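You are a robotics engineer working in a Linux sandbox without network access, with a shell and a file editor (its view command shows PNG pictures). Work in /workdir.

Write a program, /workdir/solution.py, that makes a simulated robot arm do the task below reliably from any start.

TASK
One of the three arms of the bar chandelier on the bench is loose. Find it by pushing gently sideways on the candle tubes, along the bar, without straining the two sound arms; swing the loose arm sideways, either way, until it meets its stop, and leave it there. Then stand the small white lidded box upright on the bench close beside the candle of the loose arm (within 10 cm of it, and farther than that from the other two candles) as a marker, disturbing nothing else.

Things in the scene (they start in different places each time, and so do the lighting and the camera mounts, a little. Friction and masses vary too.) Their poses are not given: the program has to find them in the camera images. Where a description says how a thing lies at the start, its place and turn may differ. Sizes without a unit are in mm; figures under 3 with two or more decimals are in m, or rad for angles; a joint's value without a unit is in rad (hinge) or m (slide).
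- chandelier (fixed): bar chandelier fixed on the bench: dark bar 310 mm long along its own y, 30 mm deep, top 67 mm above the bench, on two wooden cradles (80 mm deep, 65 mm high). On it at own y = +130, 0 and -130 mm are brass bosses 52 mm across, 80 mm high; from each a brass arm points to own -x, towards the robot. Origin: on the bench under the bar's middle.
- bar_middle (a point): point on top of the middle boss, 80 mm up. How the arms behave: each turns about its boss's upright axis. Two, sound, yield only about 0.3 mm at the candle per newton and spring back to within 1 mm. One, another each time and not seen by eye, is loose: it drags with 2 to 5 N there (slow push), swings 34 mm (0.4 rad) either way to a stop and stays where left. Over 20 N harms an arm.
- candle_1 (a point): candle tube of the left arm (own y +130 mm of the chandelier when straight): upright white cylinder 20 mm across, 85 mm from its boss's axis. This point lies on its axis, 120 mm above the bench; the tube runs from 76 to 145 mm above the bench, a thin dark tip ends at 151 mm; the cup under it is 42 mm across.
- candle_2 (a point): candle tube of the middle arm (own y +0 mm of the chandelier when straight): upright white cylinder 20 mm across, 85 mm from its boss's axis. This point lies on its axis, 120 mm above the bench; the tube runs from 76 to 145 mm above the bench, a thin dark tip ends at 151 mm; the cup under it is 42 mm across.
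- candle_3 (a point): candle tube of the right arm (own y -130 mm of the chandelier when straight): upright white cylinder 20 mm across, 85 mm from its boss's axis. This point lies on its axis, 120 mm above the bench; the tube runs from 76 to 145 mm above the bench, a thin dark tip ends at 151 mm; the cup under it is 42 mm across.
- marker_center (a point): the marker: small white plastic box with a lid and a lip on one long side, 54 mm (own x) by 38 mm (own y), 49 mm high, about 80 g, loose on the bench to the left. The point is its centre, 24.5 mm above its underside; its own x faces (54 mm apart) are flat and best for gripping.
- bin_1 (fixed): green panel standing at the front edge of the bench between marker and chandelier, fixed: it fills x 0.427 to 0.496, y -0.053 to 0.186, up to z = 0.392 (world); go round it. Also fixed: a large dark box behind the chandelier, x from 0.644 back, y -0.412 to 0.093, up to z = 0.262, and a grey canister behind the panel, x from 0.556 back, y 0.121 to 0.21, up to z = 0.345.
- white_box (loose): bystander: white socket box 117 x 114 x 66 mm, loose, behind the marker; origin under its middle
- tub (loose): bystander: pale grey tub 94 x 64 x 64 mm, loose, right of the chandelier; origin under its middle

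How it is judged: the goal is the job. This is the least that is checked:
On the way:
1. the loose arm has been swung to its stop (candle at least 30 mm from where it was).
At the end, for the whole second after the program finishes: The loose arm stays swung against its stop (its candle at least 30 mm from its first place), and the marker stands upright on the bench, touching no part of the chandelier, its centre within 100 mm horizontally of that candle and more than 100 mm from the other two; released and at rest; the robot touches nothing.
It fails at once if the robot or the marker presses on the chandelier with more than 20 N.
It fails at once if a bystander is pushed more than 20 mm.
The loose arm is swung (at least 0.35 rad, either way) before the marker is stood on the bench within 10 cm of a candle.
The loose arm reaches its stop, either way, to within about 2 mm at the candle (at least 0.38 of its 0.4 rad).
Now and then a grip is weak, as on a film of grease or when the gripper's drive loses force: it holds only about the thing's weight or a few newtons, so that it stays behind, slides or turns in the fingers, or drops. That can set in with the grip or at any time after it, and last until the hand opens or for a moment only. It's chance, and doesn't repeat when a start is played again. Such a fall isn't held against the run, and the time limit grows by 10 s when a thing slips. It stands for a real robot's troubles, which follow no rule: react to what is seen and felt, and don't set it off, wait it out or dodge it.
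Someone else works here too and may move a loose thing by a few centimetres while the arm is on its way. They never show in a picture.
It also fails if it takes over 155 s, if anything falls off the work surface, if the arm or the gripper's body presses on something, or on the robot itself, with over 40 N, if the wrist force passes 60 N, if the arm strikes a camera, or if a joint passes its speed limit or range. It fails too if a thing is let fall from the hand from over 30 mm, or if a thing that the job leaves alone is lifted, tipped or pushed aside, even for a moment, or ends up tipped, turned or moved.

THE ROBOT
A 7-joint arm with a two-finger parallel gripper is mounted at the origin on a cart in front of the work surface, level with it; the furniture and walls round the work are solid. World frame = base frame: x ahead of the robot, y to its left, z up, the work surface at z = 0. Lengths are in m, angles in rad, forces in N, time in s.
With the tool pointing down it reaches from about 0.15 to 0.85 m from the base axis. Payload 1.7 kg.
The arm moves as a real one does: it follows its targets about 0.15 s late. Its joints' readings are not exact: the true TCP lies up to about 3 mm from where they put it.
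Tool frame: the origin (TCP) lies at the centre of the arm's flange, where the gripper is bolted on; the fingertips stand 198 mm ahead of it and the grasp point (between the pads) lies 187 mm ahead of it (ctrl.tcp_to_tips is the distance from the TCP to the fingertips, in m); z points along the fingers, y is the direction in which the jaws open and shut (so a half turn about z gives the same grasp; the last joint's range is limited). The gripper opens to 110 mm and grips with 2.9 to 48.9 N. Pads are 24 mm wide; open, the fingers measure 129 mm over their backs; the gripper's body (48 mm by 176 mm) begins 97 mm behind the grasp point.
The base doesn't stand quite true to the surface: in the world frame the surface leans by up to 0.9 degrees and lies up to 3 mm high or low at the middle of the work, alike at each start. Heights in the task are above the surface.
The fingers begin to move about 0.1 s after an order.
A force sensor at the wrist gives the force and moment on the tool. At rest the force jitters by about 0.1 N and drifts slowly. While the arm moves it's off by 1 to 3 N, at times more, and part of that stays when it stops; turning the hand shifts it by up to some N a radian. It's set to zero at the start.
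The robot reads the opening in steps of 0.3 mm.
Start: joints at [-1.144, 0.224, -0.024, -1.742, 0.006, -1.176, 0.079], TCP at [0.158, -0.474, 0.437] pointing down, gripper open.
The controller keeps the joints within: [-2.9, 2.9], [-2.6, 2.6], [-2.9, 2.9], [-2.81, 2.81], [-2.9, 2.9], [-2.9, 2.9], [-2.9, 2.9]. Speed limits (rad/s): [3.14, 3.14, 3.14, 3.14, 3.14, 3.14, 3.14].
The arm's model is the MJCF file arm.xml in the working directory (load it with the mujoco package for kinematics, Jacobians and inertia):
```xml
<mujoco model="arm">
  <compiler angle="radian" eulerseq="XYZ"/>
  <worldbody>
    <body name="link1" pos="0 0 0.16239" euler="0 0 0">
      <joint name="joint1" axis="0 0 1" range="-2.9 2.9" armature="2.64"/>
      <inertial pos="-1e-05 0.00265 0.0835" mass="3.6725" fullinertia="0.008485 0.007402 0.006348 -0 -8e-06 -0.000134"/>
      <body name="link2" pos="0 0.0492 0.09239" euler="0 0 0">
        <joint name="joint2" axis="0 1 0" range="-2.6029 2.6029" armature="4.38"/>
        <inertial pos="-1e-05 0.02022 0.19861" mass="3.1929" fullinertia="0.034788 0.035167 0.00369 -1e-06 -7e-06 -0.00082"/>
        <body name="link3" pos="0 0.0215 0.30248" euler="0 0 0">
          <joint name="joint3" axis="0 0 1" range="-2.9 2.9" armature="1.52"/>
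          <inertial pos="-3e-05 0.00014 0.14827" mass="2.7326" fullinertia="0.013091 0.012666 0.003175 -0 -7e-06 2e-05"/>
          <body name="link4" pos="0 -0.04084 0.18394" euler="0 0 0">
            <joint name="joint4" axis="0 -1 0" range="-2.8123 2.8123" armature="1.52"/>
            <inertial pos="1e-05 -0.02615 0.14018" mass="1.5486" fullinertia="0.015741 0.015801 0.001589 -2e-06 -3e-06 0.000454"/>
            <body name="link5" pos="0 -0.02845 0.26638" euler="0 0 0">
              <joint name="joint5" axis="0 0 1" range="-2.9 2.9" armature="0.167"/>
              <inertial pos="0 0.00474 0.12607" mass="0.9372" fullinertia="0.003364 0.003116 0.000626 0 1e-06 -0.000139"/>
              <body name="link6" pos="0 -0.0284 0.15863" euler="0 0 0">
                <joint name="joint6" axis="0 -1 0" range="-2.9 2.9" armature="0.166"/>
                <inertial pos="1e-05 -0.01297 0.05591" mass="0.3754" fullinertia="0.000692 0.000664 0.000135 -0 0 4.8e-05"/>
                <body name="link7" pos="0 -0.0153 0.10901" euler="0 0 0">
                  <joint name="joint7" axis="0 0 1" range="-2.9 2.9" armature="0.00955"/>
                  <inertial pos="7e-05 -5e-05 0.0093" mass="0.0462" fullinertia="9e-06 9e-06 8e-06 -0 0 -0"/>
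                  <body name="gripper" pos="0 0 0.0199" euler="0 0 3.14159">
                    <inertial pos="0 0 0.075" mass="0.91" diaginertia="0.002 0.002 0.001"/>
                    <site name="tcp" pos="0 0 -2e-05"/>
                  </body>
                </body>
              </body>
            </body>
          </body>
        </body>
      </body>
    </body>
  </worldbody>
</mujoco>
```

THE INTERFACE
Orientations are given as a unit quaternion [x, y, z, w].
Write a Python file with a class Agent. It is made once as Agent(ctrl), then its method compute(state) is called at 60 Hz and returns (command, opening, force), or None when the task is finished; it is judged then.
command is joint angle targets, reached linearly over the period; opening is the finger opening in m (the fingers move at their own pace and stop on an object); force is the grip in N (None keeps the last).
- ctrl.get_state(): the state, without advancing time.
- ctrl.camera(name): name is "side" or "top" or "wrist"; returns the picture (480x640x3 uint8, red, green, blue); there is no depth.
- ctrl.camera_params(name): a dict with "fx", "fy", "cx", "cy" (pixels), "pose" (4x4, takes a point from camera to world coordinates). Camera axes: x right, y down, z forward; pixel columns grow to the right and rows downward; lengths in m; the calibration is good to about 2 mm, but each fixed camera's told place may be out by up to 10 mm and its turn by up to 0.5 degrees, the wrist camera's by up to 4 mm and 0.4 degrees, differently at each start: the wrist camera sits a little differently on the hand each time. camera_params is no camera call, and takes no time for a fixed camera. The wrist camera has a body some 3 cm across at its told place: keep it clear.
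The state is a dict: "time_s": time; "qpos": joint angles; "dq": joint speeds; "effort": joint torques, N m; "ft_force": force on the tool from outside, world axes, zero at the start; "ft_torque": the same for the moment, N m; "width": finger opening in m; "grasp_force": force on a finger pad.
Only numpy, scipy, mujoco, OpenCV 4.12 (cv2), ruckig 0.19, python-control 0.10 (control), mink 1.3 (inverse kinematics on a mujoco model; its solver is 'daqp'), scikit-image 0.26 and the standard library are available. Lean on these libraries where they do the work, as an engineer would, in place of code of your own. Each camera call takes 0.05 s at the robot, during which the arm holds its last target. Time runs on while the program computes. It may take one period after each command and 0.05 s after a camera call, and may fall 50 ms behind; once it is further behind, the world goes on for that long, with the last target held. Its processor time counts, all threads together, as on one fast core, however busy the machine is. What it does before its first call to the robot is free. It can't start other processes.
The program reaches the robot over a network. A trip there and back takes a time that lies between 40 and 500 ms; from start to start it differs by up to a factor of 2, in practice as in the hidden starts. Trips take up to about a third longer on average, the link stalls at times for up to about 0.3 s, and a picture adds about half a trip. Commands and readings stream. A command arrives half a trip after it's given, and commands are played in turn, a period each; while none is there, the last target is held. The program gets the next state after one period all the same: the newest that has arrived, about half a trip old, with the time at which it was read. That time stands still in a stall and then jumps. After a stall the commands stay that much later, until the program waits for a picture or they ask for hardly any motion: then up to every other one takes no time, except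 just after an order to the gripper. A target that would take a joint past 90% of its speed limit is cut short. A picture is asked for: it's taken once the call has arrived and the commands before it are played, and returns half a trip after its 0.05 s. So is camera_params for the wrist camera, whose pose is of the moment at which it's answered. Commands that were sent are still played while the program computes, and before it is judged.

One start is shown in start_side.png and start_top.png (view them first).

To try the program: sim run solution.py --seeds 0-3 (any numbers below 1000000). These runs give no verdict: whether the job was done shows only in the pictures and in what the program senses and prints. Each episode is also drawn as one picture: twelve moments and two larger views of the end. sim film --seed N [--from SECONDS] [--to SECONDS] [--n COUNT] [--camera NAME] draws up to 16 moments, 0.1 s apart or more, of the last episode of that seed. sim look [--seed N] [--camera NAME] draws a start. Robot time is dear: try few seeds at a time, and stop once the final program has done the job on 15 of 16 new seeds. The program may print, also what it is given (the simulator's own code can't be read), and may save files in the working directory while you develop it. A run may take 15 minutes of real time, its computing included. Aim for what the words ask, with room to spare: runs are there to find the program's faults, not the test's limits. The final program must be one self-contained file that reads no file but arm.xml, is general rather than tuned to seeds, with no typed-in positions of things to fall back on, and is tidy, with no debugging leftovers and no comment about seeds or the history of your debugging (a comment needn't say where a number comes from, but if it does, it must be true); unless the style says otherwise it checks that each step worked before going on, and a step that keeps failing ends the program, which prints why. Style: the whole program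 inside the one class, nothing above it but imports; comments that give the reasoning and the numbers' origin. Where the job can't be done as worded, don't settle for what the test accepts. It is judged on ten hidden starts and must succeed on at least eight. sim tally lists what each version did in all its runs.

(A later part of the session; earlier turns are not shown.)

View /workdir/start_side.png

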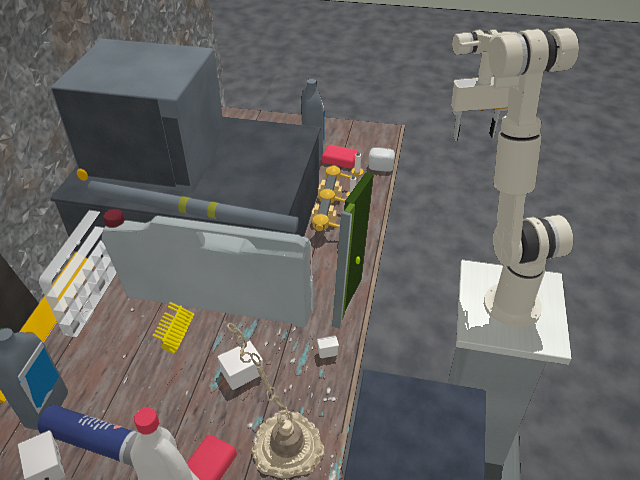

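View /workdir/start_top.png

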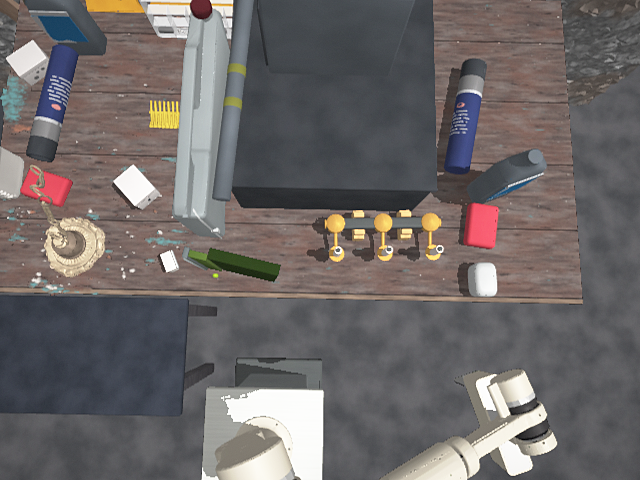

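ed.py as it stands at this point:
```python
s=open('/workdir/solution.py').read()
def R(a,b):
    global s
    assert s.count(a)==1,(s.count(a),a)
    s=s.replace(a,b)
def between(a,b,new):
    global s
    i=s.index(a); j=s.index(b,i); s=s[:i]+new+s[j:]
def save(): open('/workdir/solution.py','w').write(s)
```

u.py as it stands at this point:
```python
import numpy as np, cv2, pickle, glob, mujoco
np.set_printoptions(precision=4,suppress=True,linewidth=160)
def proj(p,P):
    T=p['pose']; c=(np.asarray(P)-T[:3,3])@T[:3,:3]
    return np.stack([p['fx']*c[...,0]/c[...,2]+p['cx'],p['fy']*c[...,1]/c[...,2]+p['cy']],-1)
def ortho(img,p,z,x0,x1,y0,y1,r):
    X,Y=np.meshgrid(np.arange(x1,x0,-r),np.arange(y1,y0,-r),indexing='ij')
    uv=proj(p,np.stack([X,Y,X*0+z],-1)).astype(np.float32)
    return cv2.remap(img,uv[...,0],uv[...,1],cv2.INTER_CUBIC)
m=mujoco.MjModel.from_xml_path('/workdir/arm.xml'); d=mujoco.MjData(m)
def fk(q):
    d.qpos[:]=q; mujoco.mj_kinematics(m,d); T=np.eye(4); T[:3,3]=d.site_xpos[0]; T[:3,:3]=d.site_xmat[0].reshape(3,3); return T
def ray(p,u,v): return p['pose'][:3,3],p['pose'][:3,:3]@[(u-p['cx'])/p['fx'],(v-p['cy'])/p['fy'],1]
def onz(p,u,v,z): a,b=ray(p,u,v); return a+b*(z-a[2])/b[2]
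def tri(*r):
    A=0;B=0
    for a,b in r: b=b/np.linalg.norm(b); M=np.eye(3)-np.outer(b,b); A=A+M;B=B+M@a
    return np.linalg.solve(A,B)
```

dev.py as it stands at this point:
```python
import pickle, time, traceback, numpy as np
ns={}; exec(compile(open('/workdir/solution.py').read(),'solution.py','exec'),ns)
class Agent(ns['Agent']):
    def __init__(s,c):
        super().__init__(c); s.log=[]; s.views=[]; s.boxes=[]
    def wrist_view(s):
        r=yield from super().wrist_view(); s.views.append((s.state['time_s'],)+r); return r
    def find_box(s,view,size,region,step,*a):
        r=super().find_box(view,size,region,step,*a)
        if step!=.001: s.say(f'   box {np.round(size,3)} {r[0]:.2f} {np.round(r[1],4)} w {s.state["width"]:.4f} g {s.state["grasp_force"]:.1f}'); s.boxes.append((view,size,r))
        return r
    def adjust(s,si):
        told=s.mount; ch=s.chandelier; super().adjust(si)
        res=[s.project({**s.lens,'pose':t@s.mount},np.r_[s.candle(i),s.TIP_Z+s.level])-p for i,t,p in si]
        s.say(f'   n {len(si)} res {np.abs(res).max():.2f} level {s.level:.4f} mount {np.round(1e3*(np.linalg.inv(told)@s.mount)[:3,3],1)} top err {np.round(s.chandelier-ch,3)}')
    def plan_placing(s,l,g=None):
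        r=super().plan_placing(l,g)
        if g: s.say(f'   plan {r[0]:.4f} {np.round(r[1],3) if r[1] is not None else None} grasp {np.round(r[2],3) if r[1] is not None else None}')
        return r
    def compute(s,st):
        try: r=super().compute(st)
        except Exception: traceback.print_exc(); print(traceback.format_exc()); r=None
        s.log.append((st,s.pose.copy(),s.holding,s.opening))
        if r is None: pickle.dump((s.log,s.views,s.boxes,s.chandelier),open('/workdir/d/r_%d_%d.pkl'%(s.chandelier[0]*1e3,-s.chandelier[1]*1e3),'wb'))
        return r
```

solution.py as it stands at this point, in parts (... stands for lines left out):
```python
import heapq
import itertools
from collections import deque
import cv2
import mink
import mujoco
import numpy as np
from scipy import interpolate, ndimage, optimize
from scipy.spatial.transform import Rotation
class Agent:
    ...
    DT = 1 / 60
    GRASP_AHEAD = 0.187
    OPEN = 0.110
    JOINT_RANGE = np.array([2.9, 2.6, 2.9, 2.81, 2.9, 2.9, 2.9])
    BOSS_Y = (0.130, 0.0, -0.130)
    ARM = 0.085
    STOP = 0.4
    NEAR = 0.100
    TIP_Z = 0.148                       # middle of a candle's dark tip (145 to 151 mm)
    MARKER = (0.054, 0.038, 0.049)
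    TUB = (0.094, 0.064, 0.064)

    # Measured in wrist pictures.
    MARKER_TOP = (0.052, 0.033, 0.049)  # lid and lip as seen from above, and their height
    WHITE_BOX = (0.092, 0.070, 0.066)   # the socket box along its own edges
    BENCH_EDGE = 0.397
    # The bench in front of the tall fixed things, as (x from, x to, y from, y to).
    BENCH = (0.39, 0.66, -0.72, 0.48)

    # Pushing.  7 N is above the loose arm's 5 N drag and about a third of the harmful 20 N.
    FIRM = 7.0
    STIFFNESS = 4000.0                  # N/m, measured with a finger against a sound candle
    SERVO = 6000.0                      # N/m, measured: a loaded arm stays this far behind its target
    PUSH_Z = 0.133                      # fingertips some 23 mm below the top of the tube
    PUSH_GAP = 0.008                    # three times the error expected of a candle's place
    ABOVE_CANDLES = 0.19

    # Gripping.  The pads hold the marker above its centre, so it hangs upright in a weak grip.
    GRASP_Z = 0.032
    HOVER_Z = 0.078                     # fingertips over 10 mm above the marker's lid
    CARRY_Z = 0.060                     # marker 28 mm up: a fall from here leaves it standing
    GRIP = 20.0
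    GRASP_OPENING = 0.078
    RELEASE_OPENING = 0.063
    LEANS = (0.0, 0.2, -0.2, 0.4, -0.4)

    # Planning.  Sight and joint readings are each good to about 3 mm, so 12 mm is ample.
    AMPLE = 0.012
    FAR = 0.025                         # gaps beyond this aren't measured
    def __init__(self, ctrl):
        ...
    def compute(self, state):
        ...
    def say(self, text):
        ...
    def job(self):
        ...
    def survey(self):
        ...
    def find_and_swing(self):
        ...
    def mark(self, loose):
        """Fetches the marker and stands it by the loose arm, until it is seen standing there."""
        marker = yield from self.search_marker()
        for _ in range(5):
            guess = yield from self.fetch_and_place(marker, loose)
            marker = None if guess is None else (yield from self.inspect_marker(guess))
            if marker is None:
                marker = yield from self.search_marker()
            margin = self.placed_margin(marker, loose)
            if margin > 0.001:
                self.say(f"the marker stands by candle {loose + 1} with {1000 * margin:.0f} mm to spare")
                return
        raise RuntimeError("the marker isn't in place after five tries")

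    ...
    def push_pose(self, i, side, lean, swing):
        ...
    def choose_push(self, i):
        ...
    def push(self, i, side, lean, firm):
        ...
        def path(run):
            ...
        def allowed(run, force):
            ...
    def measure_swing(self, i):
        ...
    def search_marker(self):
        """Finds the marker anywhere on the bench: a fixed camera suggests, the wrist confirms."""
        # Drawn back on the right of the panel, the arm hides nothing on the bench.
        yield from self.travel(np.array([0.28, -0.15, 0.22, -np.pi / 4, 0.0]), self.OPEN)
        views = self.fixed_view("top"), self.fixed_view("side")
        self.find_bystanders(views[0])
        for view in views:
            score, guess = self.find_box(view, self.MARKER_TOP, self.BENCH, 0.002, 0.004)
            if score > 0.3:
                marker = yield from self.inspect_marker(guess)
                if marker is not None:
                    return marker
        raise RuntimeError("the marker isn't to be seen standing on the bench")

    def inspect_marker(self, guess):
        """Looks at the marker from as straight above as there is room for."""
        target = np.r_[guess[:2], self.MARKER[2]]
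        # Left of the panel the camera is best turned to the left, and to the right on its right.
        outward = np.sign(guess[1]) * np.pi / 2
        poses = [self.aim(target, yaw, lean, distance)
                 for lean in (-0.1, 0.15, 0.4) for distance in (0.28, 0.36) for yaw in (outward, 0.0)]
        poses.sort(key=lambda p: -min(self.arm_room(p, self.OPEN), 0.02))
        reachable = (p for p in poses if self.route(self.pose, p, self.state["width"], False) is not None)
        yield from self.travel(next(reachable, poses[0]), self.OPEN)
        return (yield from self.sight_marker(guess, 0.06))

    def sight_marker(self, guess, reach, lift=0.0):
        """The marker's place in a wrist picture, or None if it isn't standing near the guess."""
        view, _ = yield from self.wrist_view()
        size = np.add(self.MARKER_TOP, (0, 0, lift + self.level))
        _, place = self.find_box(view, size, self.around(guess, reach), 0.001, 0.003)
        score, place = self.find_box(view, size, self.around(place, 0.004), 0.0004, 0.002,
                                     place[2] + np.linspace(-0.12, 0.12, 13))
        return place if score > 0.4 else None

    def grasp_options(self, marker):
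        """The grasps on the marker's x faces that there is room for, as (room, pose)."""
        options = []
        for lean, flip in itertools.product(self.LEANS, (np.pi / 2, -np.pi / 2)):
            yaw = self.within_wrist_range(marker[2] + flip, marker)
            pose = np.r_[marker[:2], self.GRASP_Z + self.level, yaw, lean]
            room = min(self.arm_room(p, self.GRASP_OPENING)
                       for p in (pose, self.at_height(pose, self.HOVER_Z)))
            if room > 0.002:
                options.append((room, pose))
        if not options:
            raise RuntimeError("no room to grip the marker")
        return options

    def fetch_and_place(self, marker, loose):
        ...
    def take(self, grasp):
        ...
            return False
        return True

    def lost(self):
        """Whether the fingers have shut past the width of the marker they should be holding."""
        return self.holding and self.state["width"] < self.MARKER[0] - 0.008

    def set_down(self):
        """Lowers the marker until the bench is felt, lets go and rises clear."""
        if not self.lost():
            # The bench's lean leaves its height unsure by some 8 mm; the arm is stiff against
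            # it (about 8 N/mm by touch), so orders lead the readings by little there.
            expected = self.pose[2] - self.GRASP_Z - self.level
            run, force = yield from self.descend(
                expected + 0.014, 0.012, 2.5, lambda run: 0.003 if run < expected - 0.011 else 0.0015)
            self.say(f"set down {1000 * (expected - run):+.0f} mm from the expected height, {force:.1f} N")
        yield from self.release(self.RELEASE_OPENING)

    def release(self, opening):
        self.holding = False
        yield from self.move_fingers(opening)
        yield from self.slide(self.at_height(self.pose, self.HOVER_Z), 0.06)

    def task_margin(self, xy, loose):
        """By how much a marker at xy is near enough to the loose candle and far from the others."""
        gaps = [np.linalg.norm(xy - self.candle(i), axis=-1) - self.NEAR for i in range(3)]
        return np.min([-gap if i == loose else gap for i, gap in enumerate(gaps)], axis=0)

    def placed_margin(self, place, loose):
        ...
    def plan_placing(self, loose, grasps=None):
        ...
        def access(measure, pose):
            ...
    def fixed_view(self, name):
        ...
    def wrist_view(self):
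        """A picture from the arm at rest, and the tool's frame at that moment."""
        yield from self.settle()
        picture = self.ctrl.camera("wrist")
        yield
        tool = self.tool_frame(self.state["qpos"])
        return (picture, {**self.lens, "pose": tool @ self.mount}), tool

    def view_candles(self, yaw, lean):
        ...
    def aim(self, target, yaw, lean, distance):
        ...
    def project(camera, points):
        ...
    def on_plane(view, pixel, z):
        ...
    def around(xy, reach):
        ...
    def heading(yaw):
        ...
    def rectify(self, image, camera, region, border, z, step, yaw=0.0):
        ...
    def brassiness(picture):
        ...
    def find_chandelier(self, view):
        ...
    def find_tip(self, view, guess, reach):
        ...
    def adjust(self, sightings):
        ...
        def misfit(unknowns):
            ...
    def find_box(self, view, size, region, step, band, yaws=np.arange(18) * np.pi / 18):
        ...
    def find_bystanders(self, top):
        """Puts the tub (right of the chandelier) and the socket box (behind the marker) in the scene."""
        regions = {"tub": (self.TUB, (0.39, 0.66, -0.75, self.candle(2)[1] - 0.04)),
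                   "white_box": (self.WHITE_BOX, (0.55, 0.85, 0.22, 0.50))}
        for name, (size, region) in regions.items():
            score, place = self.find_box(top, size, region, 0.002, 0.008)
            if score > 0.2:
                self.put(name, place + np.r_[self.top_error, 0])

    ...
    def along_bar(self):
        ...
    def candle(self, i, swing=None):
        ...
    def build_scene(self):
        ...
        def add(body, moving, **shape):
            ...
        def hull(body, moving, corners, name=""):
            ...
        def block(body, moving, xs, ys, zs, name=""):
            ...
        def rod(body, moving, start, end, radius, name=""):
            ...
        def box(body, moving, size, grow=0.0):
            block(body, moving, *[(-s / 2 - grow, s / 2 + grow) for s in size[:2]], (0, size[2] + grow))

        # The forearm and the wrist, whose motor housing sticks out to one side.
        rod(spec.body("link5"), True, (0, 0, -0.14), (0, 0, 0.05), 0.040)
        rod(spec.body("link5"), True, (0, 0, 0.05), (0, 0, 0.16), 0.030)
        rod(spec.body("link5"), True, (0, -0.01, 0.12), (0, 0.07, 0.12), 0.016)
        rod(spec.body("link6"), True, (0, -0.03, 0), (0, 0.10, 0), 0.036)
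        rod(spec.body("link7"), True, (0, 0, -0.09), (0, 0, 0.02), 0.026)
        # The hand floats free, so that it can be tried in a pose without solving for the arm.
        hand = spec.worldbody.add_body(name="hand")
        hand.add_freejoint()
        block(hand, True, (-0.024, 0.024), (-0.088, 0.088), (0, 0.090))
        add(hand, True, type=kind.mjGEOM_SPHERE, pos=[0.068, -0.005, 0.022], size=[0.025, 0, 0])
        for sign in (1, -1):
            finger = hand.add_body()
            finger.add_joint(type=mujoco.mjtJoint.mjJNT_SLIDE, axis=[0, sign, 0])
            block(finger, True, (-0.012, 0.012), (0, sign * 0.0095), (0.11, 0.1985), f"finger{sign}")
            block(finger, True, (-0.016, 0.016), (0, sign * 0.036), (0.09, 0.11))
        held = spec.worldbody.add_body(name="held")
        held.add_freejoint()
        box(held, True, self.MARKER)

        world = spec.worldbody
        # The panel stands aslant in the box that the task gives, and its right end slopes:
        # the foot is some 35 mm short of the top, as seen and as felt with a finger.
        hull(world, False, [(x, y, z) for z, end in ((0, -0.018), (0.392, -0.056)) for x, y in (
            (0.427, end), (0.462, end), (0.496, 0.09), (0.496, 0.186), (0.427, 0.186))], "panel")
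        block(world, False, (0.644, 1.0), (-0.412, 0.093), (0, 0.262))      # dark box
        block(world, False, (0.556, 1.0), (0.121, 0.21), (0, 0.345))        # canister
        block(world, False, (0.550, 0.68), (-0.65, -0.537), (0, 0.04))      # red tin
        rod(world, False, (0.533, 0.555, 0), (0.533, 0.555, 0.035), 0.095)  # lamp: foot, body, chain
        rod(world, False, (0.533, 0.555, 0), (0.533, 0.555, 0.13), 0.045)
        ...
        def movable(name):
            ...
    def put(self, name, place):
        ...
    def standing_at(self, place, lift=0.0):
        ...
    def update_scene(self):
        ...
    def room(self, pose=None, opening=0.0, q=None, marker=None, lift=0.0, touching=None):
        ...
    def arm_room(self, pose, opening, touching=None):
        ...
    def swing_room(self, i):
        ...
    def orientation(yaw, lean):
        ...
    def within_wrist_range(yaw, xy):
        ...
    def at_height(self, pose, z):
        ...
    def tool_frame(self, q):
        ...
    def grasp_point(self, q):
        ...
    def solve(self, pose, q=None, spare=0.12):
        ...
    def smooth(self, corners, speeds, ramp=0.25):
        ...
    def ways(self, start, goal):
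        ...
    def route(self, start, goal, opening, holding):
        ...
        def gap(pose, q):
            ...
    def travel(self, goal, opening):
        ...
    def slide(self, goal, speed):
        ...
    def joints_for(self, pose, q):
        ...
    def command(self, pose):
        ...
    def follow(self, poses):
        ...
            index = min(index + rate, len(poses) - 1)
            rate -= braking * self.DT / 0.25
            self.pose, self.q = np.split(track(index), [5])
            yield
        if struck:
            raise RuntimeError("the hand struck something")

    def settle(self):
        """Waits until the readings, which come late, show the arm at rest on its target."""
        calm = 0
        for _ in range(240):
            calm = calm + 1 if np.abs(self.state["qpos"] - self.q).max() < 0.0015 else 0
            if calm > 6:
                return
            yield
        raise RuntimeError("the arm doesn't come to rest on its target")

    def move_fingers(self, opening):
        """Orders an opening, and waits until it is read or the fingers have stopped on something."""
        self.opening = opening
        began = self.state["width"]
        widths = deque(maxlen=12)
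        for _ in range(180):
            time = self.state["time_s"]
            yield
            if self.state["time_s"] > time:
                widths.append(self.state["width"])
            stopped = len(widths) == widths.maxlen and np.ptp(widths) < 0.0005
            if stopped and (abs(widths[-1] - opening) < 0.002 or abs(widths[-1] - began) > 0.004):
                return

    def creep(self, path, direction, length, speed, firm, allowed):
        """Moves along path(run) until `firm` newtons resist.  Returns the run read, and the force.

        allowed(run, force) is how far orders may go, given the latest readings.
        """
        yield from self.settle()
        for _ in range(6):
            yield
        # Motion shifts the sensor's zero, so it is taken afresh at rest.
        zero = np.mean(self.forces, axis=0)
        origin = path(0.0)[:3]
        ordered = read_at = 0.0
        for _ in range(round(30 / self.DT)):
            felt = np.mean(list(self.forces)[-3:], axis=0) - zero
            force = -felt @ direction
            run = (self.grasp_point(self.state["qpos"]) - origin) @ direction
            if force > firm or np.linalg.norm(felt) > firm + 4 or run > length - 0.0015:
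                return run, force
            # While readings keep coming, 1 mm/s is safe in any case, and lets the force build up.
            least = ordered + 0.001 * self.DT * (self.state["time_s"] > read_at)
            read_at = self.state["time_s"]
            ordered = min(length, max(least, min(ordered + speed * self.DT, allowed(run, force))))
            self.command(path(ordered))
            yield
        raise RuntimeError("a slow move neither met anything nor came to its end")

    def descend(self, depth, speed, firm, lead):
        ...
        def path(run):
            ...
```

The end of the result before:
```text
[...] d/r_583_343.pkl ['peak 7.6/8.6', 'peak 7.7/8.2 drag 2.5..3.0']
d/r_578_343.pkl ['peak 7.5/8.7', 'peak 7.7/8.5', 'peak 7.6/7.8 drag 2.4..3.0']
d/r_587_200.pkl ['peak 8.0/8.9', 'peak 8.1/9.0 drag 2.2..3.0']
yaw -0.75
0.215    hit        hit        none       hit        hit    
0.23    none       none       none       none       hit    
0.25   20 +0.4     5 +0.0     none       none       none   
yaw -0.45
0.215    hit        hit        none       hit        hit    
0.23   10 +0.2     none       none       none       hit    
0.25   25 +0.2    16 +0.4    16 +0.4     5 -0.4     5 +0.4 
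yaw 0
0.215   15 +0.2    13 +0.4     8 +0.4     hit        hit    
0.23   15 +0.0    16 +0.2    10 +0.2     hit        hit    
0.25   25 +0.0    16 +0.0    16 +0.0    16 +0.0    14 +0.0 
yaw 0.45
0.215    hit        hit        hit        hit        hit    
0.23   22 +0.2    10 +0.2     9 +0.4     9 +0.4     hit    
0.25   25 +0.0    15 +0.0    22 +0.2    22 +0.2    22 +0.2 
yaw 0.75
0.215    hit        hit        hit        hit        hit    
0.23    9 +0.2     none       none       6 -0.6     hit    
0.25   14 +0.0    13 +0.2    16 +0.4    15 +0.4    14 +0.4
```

```bash
cd /workdir; python - <<'E'
from ed import *
between("    def grasp_options","    def lost(",'''    def grasp_options(self, marker, turns=(np.pi / 2, -np.pi / 2)):
        """The grasps there is room for, as (room, pose).  The default turns grip the x faces."""
        options = []
        for turn, lean in itertools.product(turns, self.LEANS):
            yaw = self.within_wrist_range(marker[2] + turn, marker)
            pose = np.r_[marker[:2], self.GRASP_Z + self.level, yaw, lean]
            room = min(self.arm_room(p, self.GRASP_OPENING)
                       for p in (pose, self.at_height(pose, self.HOVER_Z)))
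            if room > 0.004:
                options.append((room, pose))
        return options

    def fetch_and_place(self, marker, loose):
        """One try at moving the marker.  Returns where it should be now, or None if unknown."""
        grasps = self.grasp_options(marker)
        _, goal, grasp = self.plan_placing(loose, grasps) if grasps else (0, None, None)
        drawing_out = goal is None
        if drawing_out:
            if self.plan_placing(loose)[1] is None:
                raise RuntimeError("no room to stand the marker by the loose arm")
            self.say("the marker is hemmed in: drawing it out first")
            goal, grasp = self.plan_drawing_out(marker)

        # Someone may have moved it meanwhile, so it is seen anew from just above.
        yield from self.travel(self.at_height(grasp, self.HOVER_Z), self.GRASP_OPENING)
        seen = yield from self.sight_marker(marker, 0.06)
        if seen is None:
            return marker
        if np.linalg.norm(seen[:2] - marker[:2]) > 0.005 or abs(np.sin(seen[2] - marker[2])) > 0.1:
            self.say("the marker has moved")
            return seen
        if not (yield from self.close_on(grasp)):
            return marker

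        if drawing_out:
            yield from self.follow(self.smooth(
                [self.pose] + [self.at_height(p, self.GRASP_Z + 0.006) for p in (grasp, goal)], [0.05, 0.06]))
        else:
            if not (yield from self.lift(marker)):
                return marker
            yield from self.travel(self.at_height(goal, self.CARRY_Z), 0.0)
            if self.lost():
                self.say("the marker fell from the hand")
                self.holding = False
                yield from self.slide(self.pose + [0, 0, 0.03, 0, 0], 0.12)
                return None
        yield from self.set_down()
        return np.r_[goal[:2], marker[2] + goal[3] - grasp[3]]

    def plan_drawing_out(self, marker):
        """A grip as square to any faces as there is room for, and a freer spot: (goal, grasp)."""
        for askew in (0.0, 0.25, 0.5, 0.75):
            turns = {quarter * np.pi / 2 + sign * askew for quarter in range(4) for sign in (1, -1)}
            options = []
            for (at_grasp, grasp), way in itertools.product(self.grasp_options(marker, turns), range(8)):
                shift = np.r_[0.05 * self.heading(way * np.pi / 4)[0], 0, 0, 0]
                spot = np.r_[marker[:2] + shift[:2], marker[2]]
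                on_way = min(self.arm_room(grasp + share * shift, self.GRASP_OPENING) for share in (0.3, 0.6, 1))
                if (on_way > 0.004 and spot[0] > self.BENCH_EDGE + 0.04
                        and self.room(marker=spot) > self.AMPLE):
                    options.append((min(at_grasp, on_way) - 0.005 * abs(grasp[4]), spot, grasp + shift, grasp))
            for _, spot, goal, grasp in sorted(options, key=lambda option: -option[0]):
                if any(room > self.AMPLE and abs(pose[4]) < 0.3 for room, pose in self.grasp_options(spot)):
                    return goal, grasp
        raise RuntimeError("no room to grip the marker")

    def close_on(self, grasp):
        """Goes down round the marker and grips.  True if the fingers hold something."""
        hover = self.pose
        depth = hover[2] - grasp[2]
        # Slow until the fingertips are surely past the lid, in case one lands on it.
        run, _ = yield from self.descend(depth, 0.03, 4.0, lambda run: 0.004 if run < 0.024 else depth)
        if run < depth - 0.003:
            self.say("a finger met something on the way down")
            yield from self.slide(hover, 0.08)
            return False
        yield from self.move_fingers(0.0)
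        if self.state["width"] < self.MARKER[1] - 0.01:
            self.say("the fingers shut on nothing")
            yield from self.release()
            return False
        return True

    def lift(self, marker):
        """Lifts the marker.  True if it came along and sits as it was gripped; else puts it back."""
        gripped = yield from self.sight_marker(marker, 0.012)
        if gripped is None or abs(self.state["width"] - self.MARKER[0]) > 0.004:
            self.say("the fingers didn't shut on the marker's x faces")
            yield from self.release()
            return False
        self.holding = True
        low = self.pose
        yield from self.slide(self.at_height(low, self.CARRY_Z), 0.06)
        lifted = yield from self.sight_marker(gripped, 0.012, self.pose[2] - low[2])
        if (lifted is None or np.linalg.norm(lifted[:2] - gripped[:2]) > 0.002 or self.lost()
                or self.state["grasp_force"] < self.GRIP / 2):
            self.say("the grip is weak: taking a new one")
            yield from self.set_down()
            return False
        return True

''')
R("yield from self.release(self.RELEASE_OPENING)","yield from self.release()")
R('''    def release(self, opening):
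        self.holding = False
        yield from self.move_fingers(opening)
''','''    def release(self):
        self.holding = False
        yield from self.move_fingers(max(self.RELEASE_OPENING, self.state["width"] + 0.008))
''')
R("(0.427, end), (0.462, end), (0.496, 0.09), (0.496, 0.186), (0.427, 0.186))]","(0.427, end), (0.462, end), (0.496, 0.09), (0.496, 0.186), (0.455, 0.186), (0.427, 0.13))]")
R("        for _ in range(5):\n            guess","        for _ in range(6):\n            guess")
R("after five tries","after six tries")
save()
from u import *
import time
from solution import Agent
a=Agent(None); a.chandelier=np.array([.56,-.3,0]); a.update_scene()
for yaw in (-.75,-.45,0,.45,.75):
  print('yaw',yaw)
  for y in (.215,.23,.25):
    row=[]
    for x in (.44,.47,.5,.53,.56):
        p=np.array([x,y,yaw])
        if a.room(marker=p)<.003: row.append('hit'); continue
        if a.grasp_options(p): row.append('ok'); continue
        t=time.time()
        try: goal,g=a.plan_drawing_out(p); row.append('[turn %.2f lean %.1f d %s %.1fs]'%(g[3]-yaw,g[4],(goal-g)[:2].round(2),time.time()-t))
        except RuntimeError: row.append('none')
    print(y,*row)
E
cat > inj.py <<'E'
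import numpy as np
ns={}; exec(open('/workdir/dev.py').read(),ns)
class Agent(ns['Agent']):
    done=False; k=0
    def compute(s,st):
        r=super().compute(st)
        if r is None: return r
        mode=int(s.chandelier[1]<-.37) if s.chandelier is not None else 0
        trig = s.holding and (s.pose[2]>.036 if mode==0 else (s.pose[1]<0 and s.pose[0]>.425))
        if (trig or s.k) and s.k<22:
            s.k+=1
            if s.k==1: s.say('INJECT %d'%mode)
            return r[0],.058,r[2]
        return r
E
sim run dev.py --seeds 103 | grep -v '0.06[46]\]\|printed' | cut -c1-190;  sim run inj.py --seeds 100,101 | grep -v '0.06[46]\]\|printed' | cut -c1-190
```

```text
yaw -0.75
0.215 [turn 3.14 lean 0.2 d [0.   0.05] 0.1s] hit none hit hit
0.23 [turn 3.14 lean 0.2 d [0.   0.05] 0.1s] [turn 3.14 lean 0.2 d [0.   0.05] 0.1s] [turn -0.25 lean -0.2 d [-0.04  0.04] 0.2s] none hit
0.25 ok ok [turn 0.00 lean -0.4 d [0.04 0.04] 0.1s] [turn 0.00 lean -0.4 d [0.04 0.04] 0.0s] [turn 0.00 lean -0.4 d [0.   0.05] 0.0s]
yaw -0.45
0.215 hit hit [turn -1.07 lean -0.4 d [0.   0.05] 0.1s] hit hit
0.23 ok [turn -1.32 lean -0.4 d [0.04 0.04] 0.1s] [turn 1.82 lean 0.4 d [0.   0.05] 0.1s] [turn 2.07 lean 0.2 d [0.04 0.04] 0.1s] hit
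0.25 ok ok ok ok ok
yaw 0
0.215 ok ok ok hit hit
0.23 ok ok ok hit hit
0.25 ok ok ok ok ok
yaw 0.45
0.215 ok hit hit hit hit
0.23 ok ok ok ok hit
0.25 ok ok ok ok ok
yaw 0.75
0.215 ok hit hit hit hit
0.23 ok ok [turn 1.32 lean 0.2 d [0.04 0.04] 0.1s] [turn -1.82 lean -0.4 d [0.04 0.04] 0.1s] hit
0.25 ok ok ok ok ok
seed 103: ran (138.13 s, 10.88 s of it while the program computed)
  peaks (forces smoothed over 0.04 s; joint_speed as a share of its limit): {'wrist_N': 11.82, 'joint_speed': 0.62}; upsets: ['marker was moved 18 mm at 56.9 s']
    [ 12.6 s]    n 9 res 0.91 level -0.0014 mount [-1.4 -0.3 -2.6] top err [ 0.001 -0.019 -0.031]
    [ 12.6 s] chandelier at [ 0.57  -0.211  0.119]
    [ 22.6 s] candle 3: moved about 1 mm, then 7.0 N
    [ 31.2 s] candle 2: moved about 1 mm, then 7.0 N
    [ 47.6 s] candle 1: moved about 35 mm, then 7.0 N
    [ 50.8 s] arm 1 is the loose one, now turned +0.412 rad
    [ 52.3 s]    box [0.052 0.033 0.049] 0.92 [0.503  0.2614 2.4435] w 0.1100 g 0.0
    [ 61.0 s]    box [0.052 0.033 0.048] 0.96 [0.4997 0.2289 2.4635] w 0.1100 g 0.0
    [ 61.0 s] the marker is hemmed in: drawing it out first
    [ 64.6 s]    box [0.052 0.033 0.048] 0.79 [0.4993 0.2293 2.4835] w 0.0779 g 0.0
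    [ 76.5 s] set down +0 mm from the expected height, 2.9 N
    [ 81.4 s]    box [0.052 0.033 0.048] 1.01 [0.4662 0.2621 1.9599] w 0.1100 g 0.0
    [ 81.4 s] the marker is hemmed in: drawing it out first
    [ 84.8 s]    box [0.052 0.033 0.048] 0.85 [0.4658 0.262  1.9599] w 0.0779 g 0.0
    [ 97.0 s] set down -1 mm from the expected height, 3.1 N
    [102.6 s]    box [0.052 0.033 0.048] 0.80 [0.5019 0.2976 1.9599] w 0.1100 g 0.0
    [102.6 s]    plan 0.0097 [ 0.426 -0.123  0.031 -1.452  0.2  ] grasp [0.502 0.298 0.031 0.389 0.2  ]
    [108.4 s]    box [0.052 0.033 0.048] 0.95 [0.5045 0.2975 1.9599] w 0.0779 g 0.0
    [116.1 s]    box [0.052 0.033 0.048] 1.16 [0.5051 0.2988 1.9599] w 0.0525 g 20.0
    [118.7 s]    box [0.052 0.033 0.076] 1.15 [0.5051 0.2988 1.9599] w 0.0525 g 20.0
    [131.3 s] set down +4 mm from the expected height, 2.8 N
    [136.0 s]    box [0.052 0.033 0.048] 1.05 [ 0.4263 -0.1224  0.1145] w 0.1100 g 0.0
    [136.0 s] the marker stands by candle 1 with 12 mm to spare
    [136.0 s] done
seed 103 drawn, picture: /workdir/pics/film_38_103.png
1 run
seed 100: ran (70.63 s, 5.28 s of it while the program computed)
  peaks (forces smoothed over 0.04 s; joint_speed as a share of its limit): {'wrist_N': 9.54, 'joint_speed': 0.55}
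    [ 11.3 s]    n 8 res 0.44 level -0.0019 mount [-0.  -0.8 -2. ] top err [ 0.006  0.014 -0.036]
    [ 11.3 s] chandelier at [ 0.582 -0.382 -0.236]
    [ 21.3 s] candle 3: moved about 1 mm, then 7.1 N
    [ 36.0 s] candle 2: moved about 34 mm, then 7.0 N
    [ 39.0 s] arm 2 is the loose one, now turned +0.401 rad
    [ 40.7 s]    box [0.052 0.033 0.049] 1.16 [0.4511 0.2528 0.1745] w 0.1100 g 0.0
    [ 48.3 s]    box [0.052 0.033 0.047] 1.31 [0.4527 0.2718 0.    ] w 0.1100 g 0.0
    [ 48.3 s]    plan 0.0129 [ 0.443 -0.366  0.03   1.334  0.   ] grasp [0.453 0.272 0.03  1.571 0.   ]
    [ 51.5 s]    box [0.052 0.033 0.047] 1.10 [0.4521 0.2722 0.    ] w 0.0779 g 0.0
    [ 58.5 s]    box [0.052 0.033 0.047] 1.17 [0.4523 0.2728 0.    ] w 0.0522 g 20.0
    [ 60.9 s]    box [0.052 0.033 0.075] 1.11 [0.4523 0.2728 0.    ] w 0.0522 g 20.0
    [ 64.6 s] INJECT 1
    [ 68.9 s] giving up: the arm doesn't come to rest on its target
seed 101: ran (99.42 s, 10.76 s of it while the program computed)
  peaks (forces smoothed over 0.04 s; joint_speed as a share of its limit): {'wrist_N': 13.25, 'joint_speed': 0.69}
    [ 10.8 s]    n 9 res 0.68 level -0.0019 mount [-0.2 -0.6 -1.4] top err [ 0.002  0.003 -0.019]
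    [ 10.8 s] chandelier at [ 0.576 -0.202  0.031]
    [ 20.2 s] candle 3: moved about 1 mm, then 7.0 N
    [ 36.0 s] candle 2: moved about 36 mm, then 7.1 N
    [ 38.8 s] arm 2 is the loose one, now turned -0.415 rad
    [ 40.3 s]    box [0.052 0.033 0.049] 0.93 [0.5162 0.2258 0.3491] w 0.1100 g 0.0
    [ 48.4 s]    box [0.052 0.033 0.047] 1.28 [0.5136 0.2328 0.3891] w 0.1100 g 0.0
    [ 48.4 s]    plan 0.0121 [ 0.439 -0.206  0.03   1.995  0.4  ] grasp [0.514 0.233 0.03  1.96  0.4  ]
    [ 52.6 s]    box [0.052 0.033 0.047] 1.25 [0.5126 0.2345 0.3891] w 0.0779 g 0.0
    [ 58.8 s]    box [0.052 0.033 0.047] 1.45 [0.5125 0.236  0.4091] w 0.0525 g 20.0
    [ 59.3 s] INJECT 0
    [ 61.0 s]    box [0.052 0.033 0.075] 0.44 [0.5061 0.2502 1.7053] w 0.0511 g 20.0
    [ 61.0 s] the grip is weak: taking a new one
    [ 62.4 s] set down +26 mm from the expected height, 2.6 N
    [ 67.6 s]    box [0.052 0.033 0.047] 1.30 [0.5138 0.2333 0.4091] w 0.1100 g 0.0
    [ 67.6 s]    plan 0.0121 [ 0.439 -0.206  0.03  -1.147 -0.4  ] grasp [ 0.514  0.233  0.03  -1.162 -0.4  ]
    [ 73.8 s]    box [0.052 0.033 0.047] 1.24 [0.5143 0.232  0.4091] w 0.0779 g 0.0
    [ 80.2 s]    box [0.052 0.033 0.047] 1.40 [0.5142 0.2324 0.4091] w 0.0525 g 20.0
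    [ 82.5 s]    box [0.052 0.033 0.075] 1.39 [0.5143 0.232  0.3891] w 0.0525 g 20.0
    [ 92.4 s] set down +3 mm from the expected height, 3.5 N
    [ 97.4 s]    box [0.052 0.033 0.047] 1.09 [ 0.4392 -0.206   0.4091] w 0.1100 g 0.0
    [ 97.4 s] the marker stands by candle 2 with 17 mm to spare
    [ 97.4 s] done
seed 100 drawn, picture: /workdir/pics/film_40_100.png
seed 101 drawn, picture: /workdir/pics/film_40_101.png
2 run
```

```bash
cd /workdir; sim film --seed 100 --from 64.4 --to 66.6 --n 12 --camera wrist; python - <<'E'
from u import *
L,V,B,ch=pickle.load(open('d/r_581_382.pkl','rb'))
g=lambda q:(lambda T:T[:3,3]+.187*T[:3,2])(fk(q))
for st,p,h,o in L[::8]:
  if 64.4<st['time_s']<67: print(round(st['time_s'],2),p[:3],(g(st['qpos'])-p[:3])*1e3,st['ft_force'].round(1),round(st['width'],4),st['grasp_force'])
E
ls -t pics | head -1; cp pics/$(ls -t pics | head -1) pics/o.png
```

View /workdir/pics/o.png

```text
picture: /workdir/pics/part_0_100.png
64.5 [ 0.4172 -0.3601  0.0581] [-96.9453  26.5242   0.6446] [-0.8  3.8 -0.4] 0.0522 20.001874646404758
64.63 [ 0.4349 -0.3643  0.0581] [-92.6753  22.8163   0.7609] [-1.3  3.1 -0. ] 0.0522 20.001524642575532
64.77 [ 0.4424 -0.3662  0.0581] [-76.8573  18.817    0.8937] [-0.4  2.7 -1.3] 0.0522 20.001993337646127
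64.9 [ 0.4434 -0.3664  0.0581] [-54.4884  13.4714   0.9446] [ 0.3  4.4 -2.8] 0.0522 20.001761141465977
65.03 [ 0.4434 -0.3664  0.0581] [-31.6115   7.9693   0.9561] [ 0.2  3.9 -0.9] 0.0522 20.001691522775218
65.17 [ 0.4434 -0.3664  0.0581] [-12.8103   3.4081   0.9897] [0.3 2.9 2.3] 0.057 1.4176618364980698
65.3 [ 0.4434 -0.3664  0.0581] [-3.1655  1.1306  0.655 ] [ 0.8  3.4 -0.5] 0.058 0.2832757401483832
65.43 [ 0.4434 -0.3664  0.0581] [-1.0719  0.6549  0.2652] [-0.9  3.8  1.3] 0.058 0.642841951975015
65.57 [ 0.4434 -0.3664  0.0581] [-0.8263  0.3157  0.522 ] [-4.3  4.3  9.2] 0.0432 4.765707064573519
65.7 [ 0.4434 -0.3664  0.0581] [-1.2949  0.0385  0.7656] [-2.8  4.4  7.7] 0.022 3.7127815289474837
65.83 [ 0.4434 -0.3664  0.0581] [-1.2634  0.0525  0.7508] [-2.1  4.3  6. ] 0.0032 2.9966445019022103
65.97 [ 0.4434 -0.3664  0.0581] [-1.3085  0.0437  0.7641] [-3.2  4.5  7.5] 0.0005 3.715416535485474
66.1 [ 0.4434 -0.3664  0.0581] [-1.3041  0.0454  0.765 ] [-3.1  4.5  7.5] 0.0005 3.719881056626946
66.23 [ 0.4434 -0.3664  0.0581] [-1.3069  0.0444  0.7652] [-3.3  4.7  7.6] 0.0005 3.7181442547148436
66.37 [ 0.4434 -0.3664  0.0581] [-1.3087  0.0426  0.764 ] [-3.3  4.7  7.5] 0.0005 3.719588335223989
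66.5 [ 0.4434 -0.3664  0.0581] [-1.3075  0.0437  0.764 ] [-3.3  4.8  7.6] 0.0005 3.7183992759094053
66.63 [ 0.4434 -0.3664  0.0581] [-1.3063  0.0458  0.7644] [-3.1  4.6  7.5] 0.0005 3.72086327742295
66.77 [ 0.4434 -0.3664  0.0581] [-1.3074  0.0445  0.7641] [-3.2  4.7  7.4] 0.0005 3.718689520865155
66.9 [ 0.4434 -0.3664  0.0581] [-1.305   0.045   0.7648] [-3.2  4.8  7.6] 0.0005 3.7199317807903753
part_0_100.png
```

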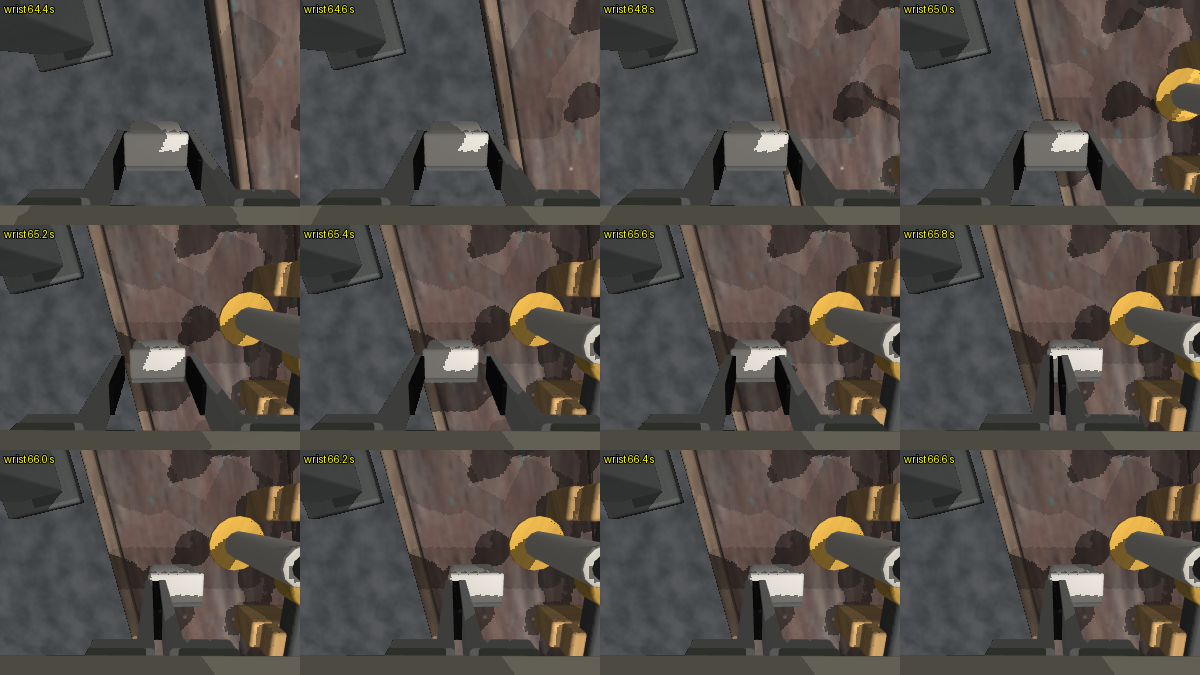

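```bash
cd /workdir; python - <<'E'
from ed import *
R("    CARRY_Z = 0.060                     # marker 28 mm up: a fall from here leaves it standing\n","    CARRY_Z = 0.072                     # low, yet the fingers would pass over a fallen marker\n")
R('''            if self.lost():
                self.say("the marker fell from the hand")
                self.holding = False
                yield from self.slide(self.pose + [0, 0, 0.03, 0, 0], 0.12)
                return None
''','''            yield from self.settle()
            if self.lost():
                self.say("the marker fell from the hand")
                self.holding = False
                yield from self.slide(self.pose + [0, 0, 0.02, 0, 0], 0.12)
                return self.pose[:3] * [1, 1, 0] if self.pose[0] > self.BENCH_EDGE else None
''')
between("    def set_down(","    def release(",'''    def set_down(self):
        """Lowers the marker until the bench is felt, lets go and rises clear."""
        for again in range(4):
            if self.lost():
                break
            # The bench's lean leaves its height unsure by some 8 mm; the arm is stiff against
            # it (about 8 N/mm by touch), so orders lead the readings by little there.
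            expected = self.pose[2] - self.GRASP_Z - self.level
            run, _ = yield from self.descend(
                expected + 0.014, 0.015, 2.5, lambda run: 0.003 if run < expected - 0.011 else 0.0015)
            # An early touch may be the sensor's error.  If the marker has slid down in the
            # fingers and really stands, a second try meets the bench at once.
            if run > expected - 0.009 or (again and run < 0.002):
                break
        yield from self.release()

''')
between("    def settle(","    def move_fingers",'''    def settle(self):
        """Waits until the readings, which come late, show the arm at rest on its target."""
        calm = 0
        for period in range(300):
            # After two seconds, the sag of an arm that leans lightly on something will do.
            tolerance = 0.0015 if period < 120 else 0.008
            calm = calm + 1 if np.abs(self.state["qpos"] - self.q).max() < tolerance else 0
            if calm > 6:
                return
            yield
        raise RuntimeError("the arm doesn't come to rest on its target")

''')
R("shift = np.r_[0.05 * self.heading","shift = np.r_[0.08 * self.heading")
R("for share in (0.3, 0.6, 1))","for share in (0.15, 0.3, 0.6, 1))")
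R('''                if any(room > self.AMPLE and abs(pose[4]) < 0.3 for room, pose in self.grasp_options(spot)):
''','''                # A grip askew turns the marker, so the spot must do however it ends up turned.
                if all(self.grasp_options(spot + [0, 0, turn]) for turn in (-0.7, 0, 0.7)):
''')
R('''        return (yield from self.sight_marker(guess, 0.06))

    def sight_marker(self, guess, reach, lift=0.0):
        """The marker's place in a wrist picture, or None if it isn't standing near the guess."""
        view, _ = yield from self.wrist_view()
        size = np.add(self.MARKER_TOP, (0, 0, lift + self.level))
        _, place = self.find_box(view, size, self.around(guess, reach), 0.001, 0.003)
        score, place = self.find_box(view, size, self.around(place, 0.004), 0.0004, 0.002,
                                     place[2] + np.linspace(-0.12, 0.12, 13))
        return place if score > 0.4 else None
''','''        view, _ = yield from self.wrist_view()
        score, place = self.fit_marker(view, guess, 0.07, self.MARKER_TOP)
        length, depth, height = self.MARKER_TOP
        if self.fit_marker(view, place, 0.02, (length, height, depth))[0] > max(score, self.SEEN) + 0.1:
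            raise RuntimeError("the marker has fallen on its side")
        return place if score > self.SEEN else None

    def sight_marker(self, guess, reach, lift=0.0):
        """The marker's place as seen from where the hand is, or None if it isn't near the guess."""
        view, _ = yield from self.wrist_view()
        score, place = self.fit_marker(view, guess, reach, np.add(self.MARKER_TOP, (0, 0, lift)))
        return place if score > self.SEEN else None

    def fit_marker(self, view, guess, reach, size):
        """Searches a wrist view coarsely and then finely: (score, place)."""
        size = np.add(size, (0, 0, self.level))
        _, place = self.find_box(view, size, self.around(guess, reach), 0.001, 0.003)
        return self.find_box(view, size, self.around(place, 0.004), 0.0004, 0.002,
                             place[2] + np.linspace(-0.12, 0.12, 13))
''')
R("if score > 0.3:","if score > self.SEEN:")
R("if score > 0.2:","if score > self.SEEN:")
R("    BENCH_EDGE = 0.397\n","    SEEN = 0.5                          # `find_box` gives a box that is there some 0.8 to 1.6\n    BENCH_EDGE = 0.397\n")
save()
from u import *
import os
for f in sorted(glob.glob('d/r_*'),key=os.path.getmtime)[-12:]:
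    L,V,B,ch=pickle.load(open(f,'rb'))
    F=np.array([l[0]['ft_force'] for l in L]); P=np.array([l[1] for l in L]); v=np.r_[0,np.linalg.norm(np.diff(P[:,:3],axis=0),axis=1)*60]
    fast=np.convolve(v>.1,np.ones(30))[:len(v)]>0; fast&=P[:,2]>.145; 
    hold=np.array([l[2] for l in L])&(P[:,2]>.05)
    print(f,np.ptp(F[fast],axis=0).round(1),np.ptp(F[hold],axis=0).round(1))
E
sed -i 's/if step!=.001:/if step!=.001 and size[0]<.06:/' dev.py
sim run dev.py --seeds 103 | grep -v 'printed' | cut -c1-190;  sim run inj.py --seeds 100,101 | grep -v 'printed' | cut -c1-190
```

```text
d/r_492_235.pkl [8.6 6.4 6.5] [7.  8.4 7. ]
d/r_508_224.pkl [6.4 7.4 6.1] [6.1 7.5 5.6]
d/r_587_364.pkl [7.4 7.1 7.5] [5.9 6.8 6.2]
d/r_550_192.pkl [11.7  7.7  6.7] [9.5 5.9 3.5]
d/r_591_282.pkl [6.6 7.2 7.4] [9.2 7.1 6. ]
d/r_603_276.pkl [7.4 7.8 7. ] [7.7 8.  6.7]
d/r_583_343.pkl [ 8.  12.6  6.2] [5.6 9.5 7.3]
d/r_578_343.pkl [7.  9.1 5.9] [6.5 5.4 6. ]
d/r_587_200.pkl [10.2  7.8  7.2] [6.6 8.  6.8]
d/r_570_211.pkl [9.6 6.5 7.7] [5.6 6.5 5.8]
d/r_581_382.pkl [8.4 8.5 7.4] [ 8.7  9.  13.9]
d/r_576_202.pkl [8.7 9.5 6.2] [6.5 6.9 7.5]
seed 103: ran (121.44 s, 9.83 s of it while the program computed)
  peaks (forces smoothed over 0.04 s; joint_speed as a share of its limit): {'wrist_N': 10.15, 'joint_speed': 0.62}; upsets: ['marker was moved 18 mm at 56.2 s']
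    [ 12.3 s]    n 9 res 0.91 level -0.0014 mount [-1.4 -0.3 -2.6] top err [ 0.001 -0.019 -0.031]
    [ 12.3 s] chandelier at [ 0.57  -0.211  0.119]
    [ 22.4 s] candle 3: moved about 1 mm, then 7.0 N
    [ 31.3 s] candle 2: moved about 1 mm, then 7.0 N
    [ 47.4 s] candle 1: moved about 35 mm, then 7.0 N
    [ 50.6 s] arm 1 is the loose one, now turned +0.412 rad
    [ 52.0 s]    box [0.052 0.033 0.049] 0.92 [0.503  0.2614 2.4435] w 0.1100 g 0.0
    [ 60.2 s]    box [0.052 0.033 0.048] 0.96 [0.4997 0.2289 2.4635] w 0.1100 g 0.0
    [ 60.2 s]    box [0.052 0.049 0.032] 0.44 [0.5033 0.2261 2.578 ] w 0.1100 g 0.0
    [ 60.2 s] the marker is hemmed in: drawing it out first
    [ 64.2 s]    box [0.052 0.033 0.048] 0.79 [0.4993 0.2293 2.4835] w 0.0779 g 0.0
    [ 81.9 s]    box [0.052 0.033 0.048] 0.85 [0.5022 0.3062 1.9599] w 0.1100 g 0.0
    [ 81.9 s]    box [0.052 0.049 0.032] 0.28 [0.5099 0.3076 1.8453] w 0.1100 g 0.0
    [ 81.9 s]    plan 0.0108 [ 0.431 -0.123  0.031 -0.666  0.4  ] grasp [0.502 0.306 0.031 0.389 0.4  ]
    [ 86.5 s]    box [0.052 0.033 0.048] 0.96 [0.5052 0.3068 1.9799] w 0.0779 g 0.0
    [ 94.2 s]    box [0.052 0.033 0.048] 1.17 [0.5069 0.3079 1.9599] w 0.0525 g 20.0
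    [ 96.9 s]    box [0.052 0.033 0.088] 1.29 [0.5068 0.3083 1.9599] w 0.0525 g 20.0
    [119.2 s]    box [0.052 0.033 0.048] 1.09 [ 0.43   -0.1214  0.9127] w 0.1100 g 0.0
    [119.2 s]    box [0.052 0.049 0.032] 0.31 [ 0.428  -0.1142  1.3563] w 0.1100 g 0.0
    [119.2 s] the marker stands by candle 1 with 14 mm to spare
    [119.2 s] done
seed 103 drawn, picture: /workdir/pics/film_41_103.png
1 run
seed 100: ran (72.16 s, 6.38 s of it while the program computed)
  peaks (forces smoothed over 0.04 s; joint_speed as a share of its limit): {'wrist_N': 8.4, 'joint_speed': 0.55}
    [ 11.5 s]    n 8 res 0.44 level -0.0019 mount [-0.  -0.8 -2. ] top err [ 0.006  0.014 -0.036]
    [ 11.5 s] chandelier at [ 0.582 -0.382 -0.236]
    [ 21.4 s] candle 3: moved about 1 mm, then 7.0 N
    [ 36.3 s] candle 2: moved about 34 mm, then 7.0 N
    [ 39.3 s] arm 2 is the loose one, now turned +0.401 rad
    [ 41.0 s]    box [0.052 0.033 0.049] 1.16 [0.4511 0.2528 0.1745] w 0.1100 g 0.0
    [ 48.8 s]    box [0.052 0.033 0.047] 1.32 [0.4527 0.2718 0.    ] w 0.1100 g 0.0
    [ 48.8 s]    box [0.052 0.049 0.031] 0.39 [0.4521 0.2697 2.8325] w 0.1100 g 0.0
    [ 48.8 s]    plan 0.0129 [ 0.443 -0.366  0.03   1.334  0.   ] grasp [0.453 0.272 0.03  1.571 0.   ]
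    [ 52.1 s]    box [0.052 0.033 0.047] 1.10 [0.4521 0.2722 0.    ] w 0.0779 g 0.0
    [ 59.0 s]    box [0.052 0.033 0.047] 1.18 [0.4523 0.2728 0.    ] w 0.0522 g 20.0
    [ 61.6 s]    box [0.052 0.033 0.087] 1.07 [0.4523 0.2728 0.    ] w 0.0522 g 20.0
    [ 65.3 s] INJECT 1
    [ 66.5 s] the marker fell from the hand
    [ 69.8 s]    box [0.052 0.033 0.047] 1.21 [ 0.4503 -0.3656  2.8871] w 0.1100 g 0.0
    [ 69.8 s]    box [0.052 0.049 0.031] 0.31 [ 0.4495 -0.3646  2.578 ] w 0.1100 g 0.0
    [ 69.8 s] the marker stands by candle 2 with 18 mm to spare
    [ 69.8 s] done
seed 101: ran (104.72 s, 11.23 s of it while the program computed)
  peaks (forces smoothed over 0.04 s; joint_speed as a share of its limit): {'wrist_N': 20.67, 'joint_speed': 0.69}
    [ 10.8 s]    n 9 res 0.68 level -0.0019 mount [-0.2 -0.6 -1.4] top err [ 0.002  0.003 -0.019]
    [ 10.8 s] chandelier at [ 0.576 -0.202  0.031]
    [ 20.7 s] candle 3: moved about 1 mm, then 7.0 N
    [ 35.3 s] candle 2: moved about 35 mm, then 7.0 N
    [ 38.1 s] arm 2 is the loose one, now turned -0.415 rad
    [ 39.5 s]    box [0.052 0.033 0.049] 0.93 [0.5162 0.2258 0.3491] w 0.1100 g 0.0
    [ 47.3 s]    box [0.052 0.033 0.047] 1.28 [0.5136 0.2328 0.3891] w 0.1100 g 0.0
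    [ 47.3 s]    box [0.052 0.049 0.031] 0.48 [0.5122 0.2315 0.2145] w 0.1100 g 0.0
    [ 47.3 s]    plan 0.0121 [ 0.439 -0.206  0.03  -1.147 -0.4  ] grasp [ 0.514  0.233  0.03  -1.182 -0.4  ]
    [ 54.8 s]    box [0.052 0.033 0.047] 1.23 [0.5138 0.2313 0.3891] w 0.0779 g 0.0
    [ 61.2 s]    box [0.052 0.033 0.047] 1.42 [0.514  0.2318 0.3891] w 0.0525 g 20.0
    [ 61.8 s] INJECT 0
    [ 63.6 s]    box [0.052 0.033 0.087] 0.34 [0.5253 0.2365 0.1545] w 0.0005 g 3.1
    [ 63.6 s] the grip is weak: taking a new one
    [ 71.9 s]    box [0.052 0.033 0.047] 1.28 [0.5183 0.2345 0.3091] w 0.1100 g 0.0
    [ 71.9 s]    box [0.052 0.049 0.031] 0.49 [0.5173 0.2333 0.1345] w 0.1100 g 0.0
    [ 71.9 s]    plan 0.0120 [ 0.439 -0.206  0.03  -1.147 -0.4  ] grasp [ 0.518  0.234  0.03  -1.262 -0.4  ]
    [ 78.3 s]    box [0.052 0.033 0.047] 1.21 [0.5185 0.2329 0.3091] w 0.0779 g 0.0
    [ 84.7 s]    box [0.052 0.033 0.047] 1.41 [0.5188 0.2332 0.3091] w 0.0527 g 6.7
    [ 87.1 s]    box [0.052 0.033 0.087] 0.60 [0.5186 0.2349 0.4491] w 0.0527 g 20.0
    [102.5 s]    box [0.052 0.033 0.047] 1.23 [ 0.4386 -0.2045  0.4091] w 0.1100 g 0.0
    [102.5 s]    box [0.052 0.049 0.031] 0.28 [ 0.4387 -0.2033  0.7727] w 0.1100 g 0.0
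    [102.5 s] the marker stands by candle 2 with 19 mm to spare
    [102.5 s] done
seed 100 drawn, picture: /workdir/pics/film_43_100.png
seed 101 drawn, picture: /workdir/pics/film_43_101.png
2 run
```

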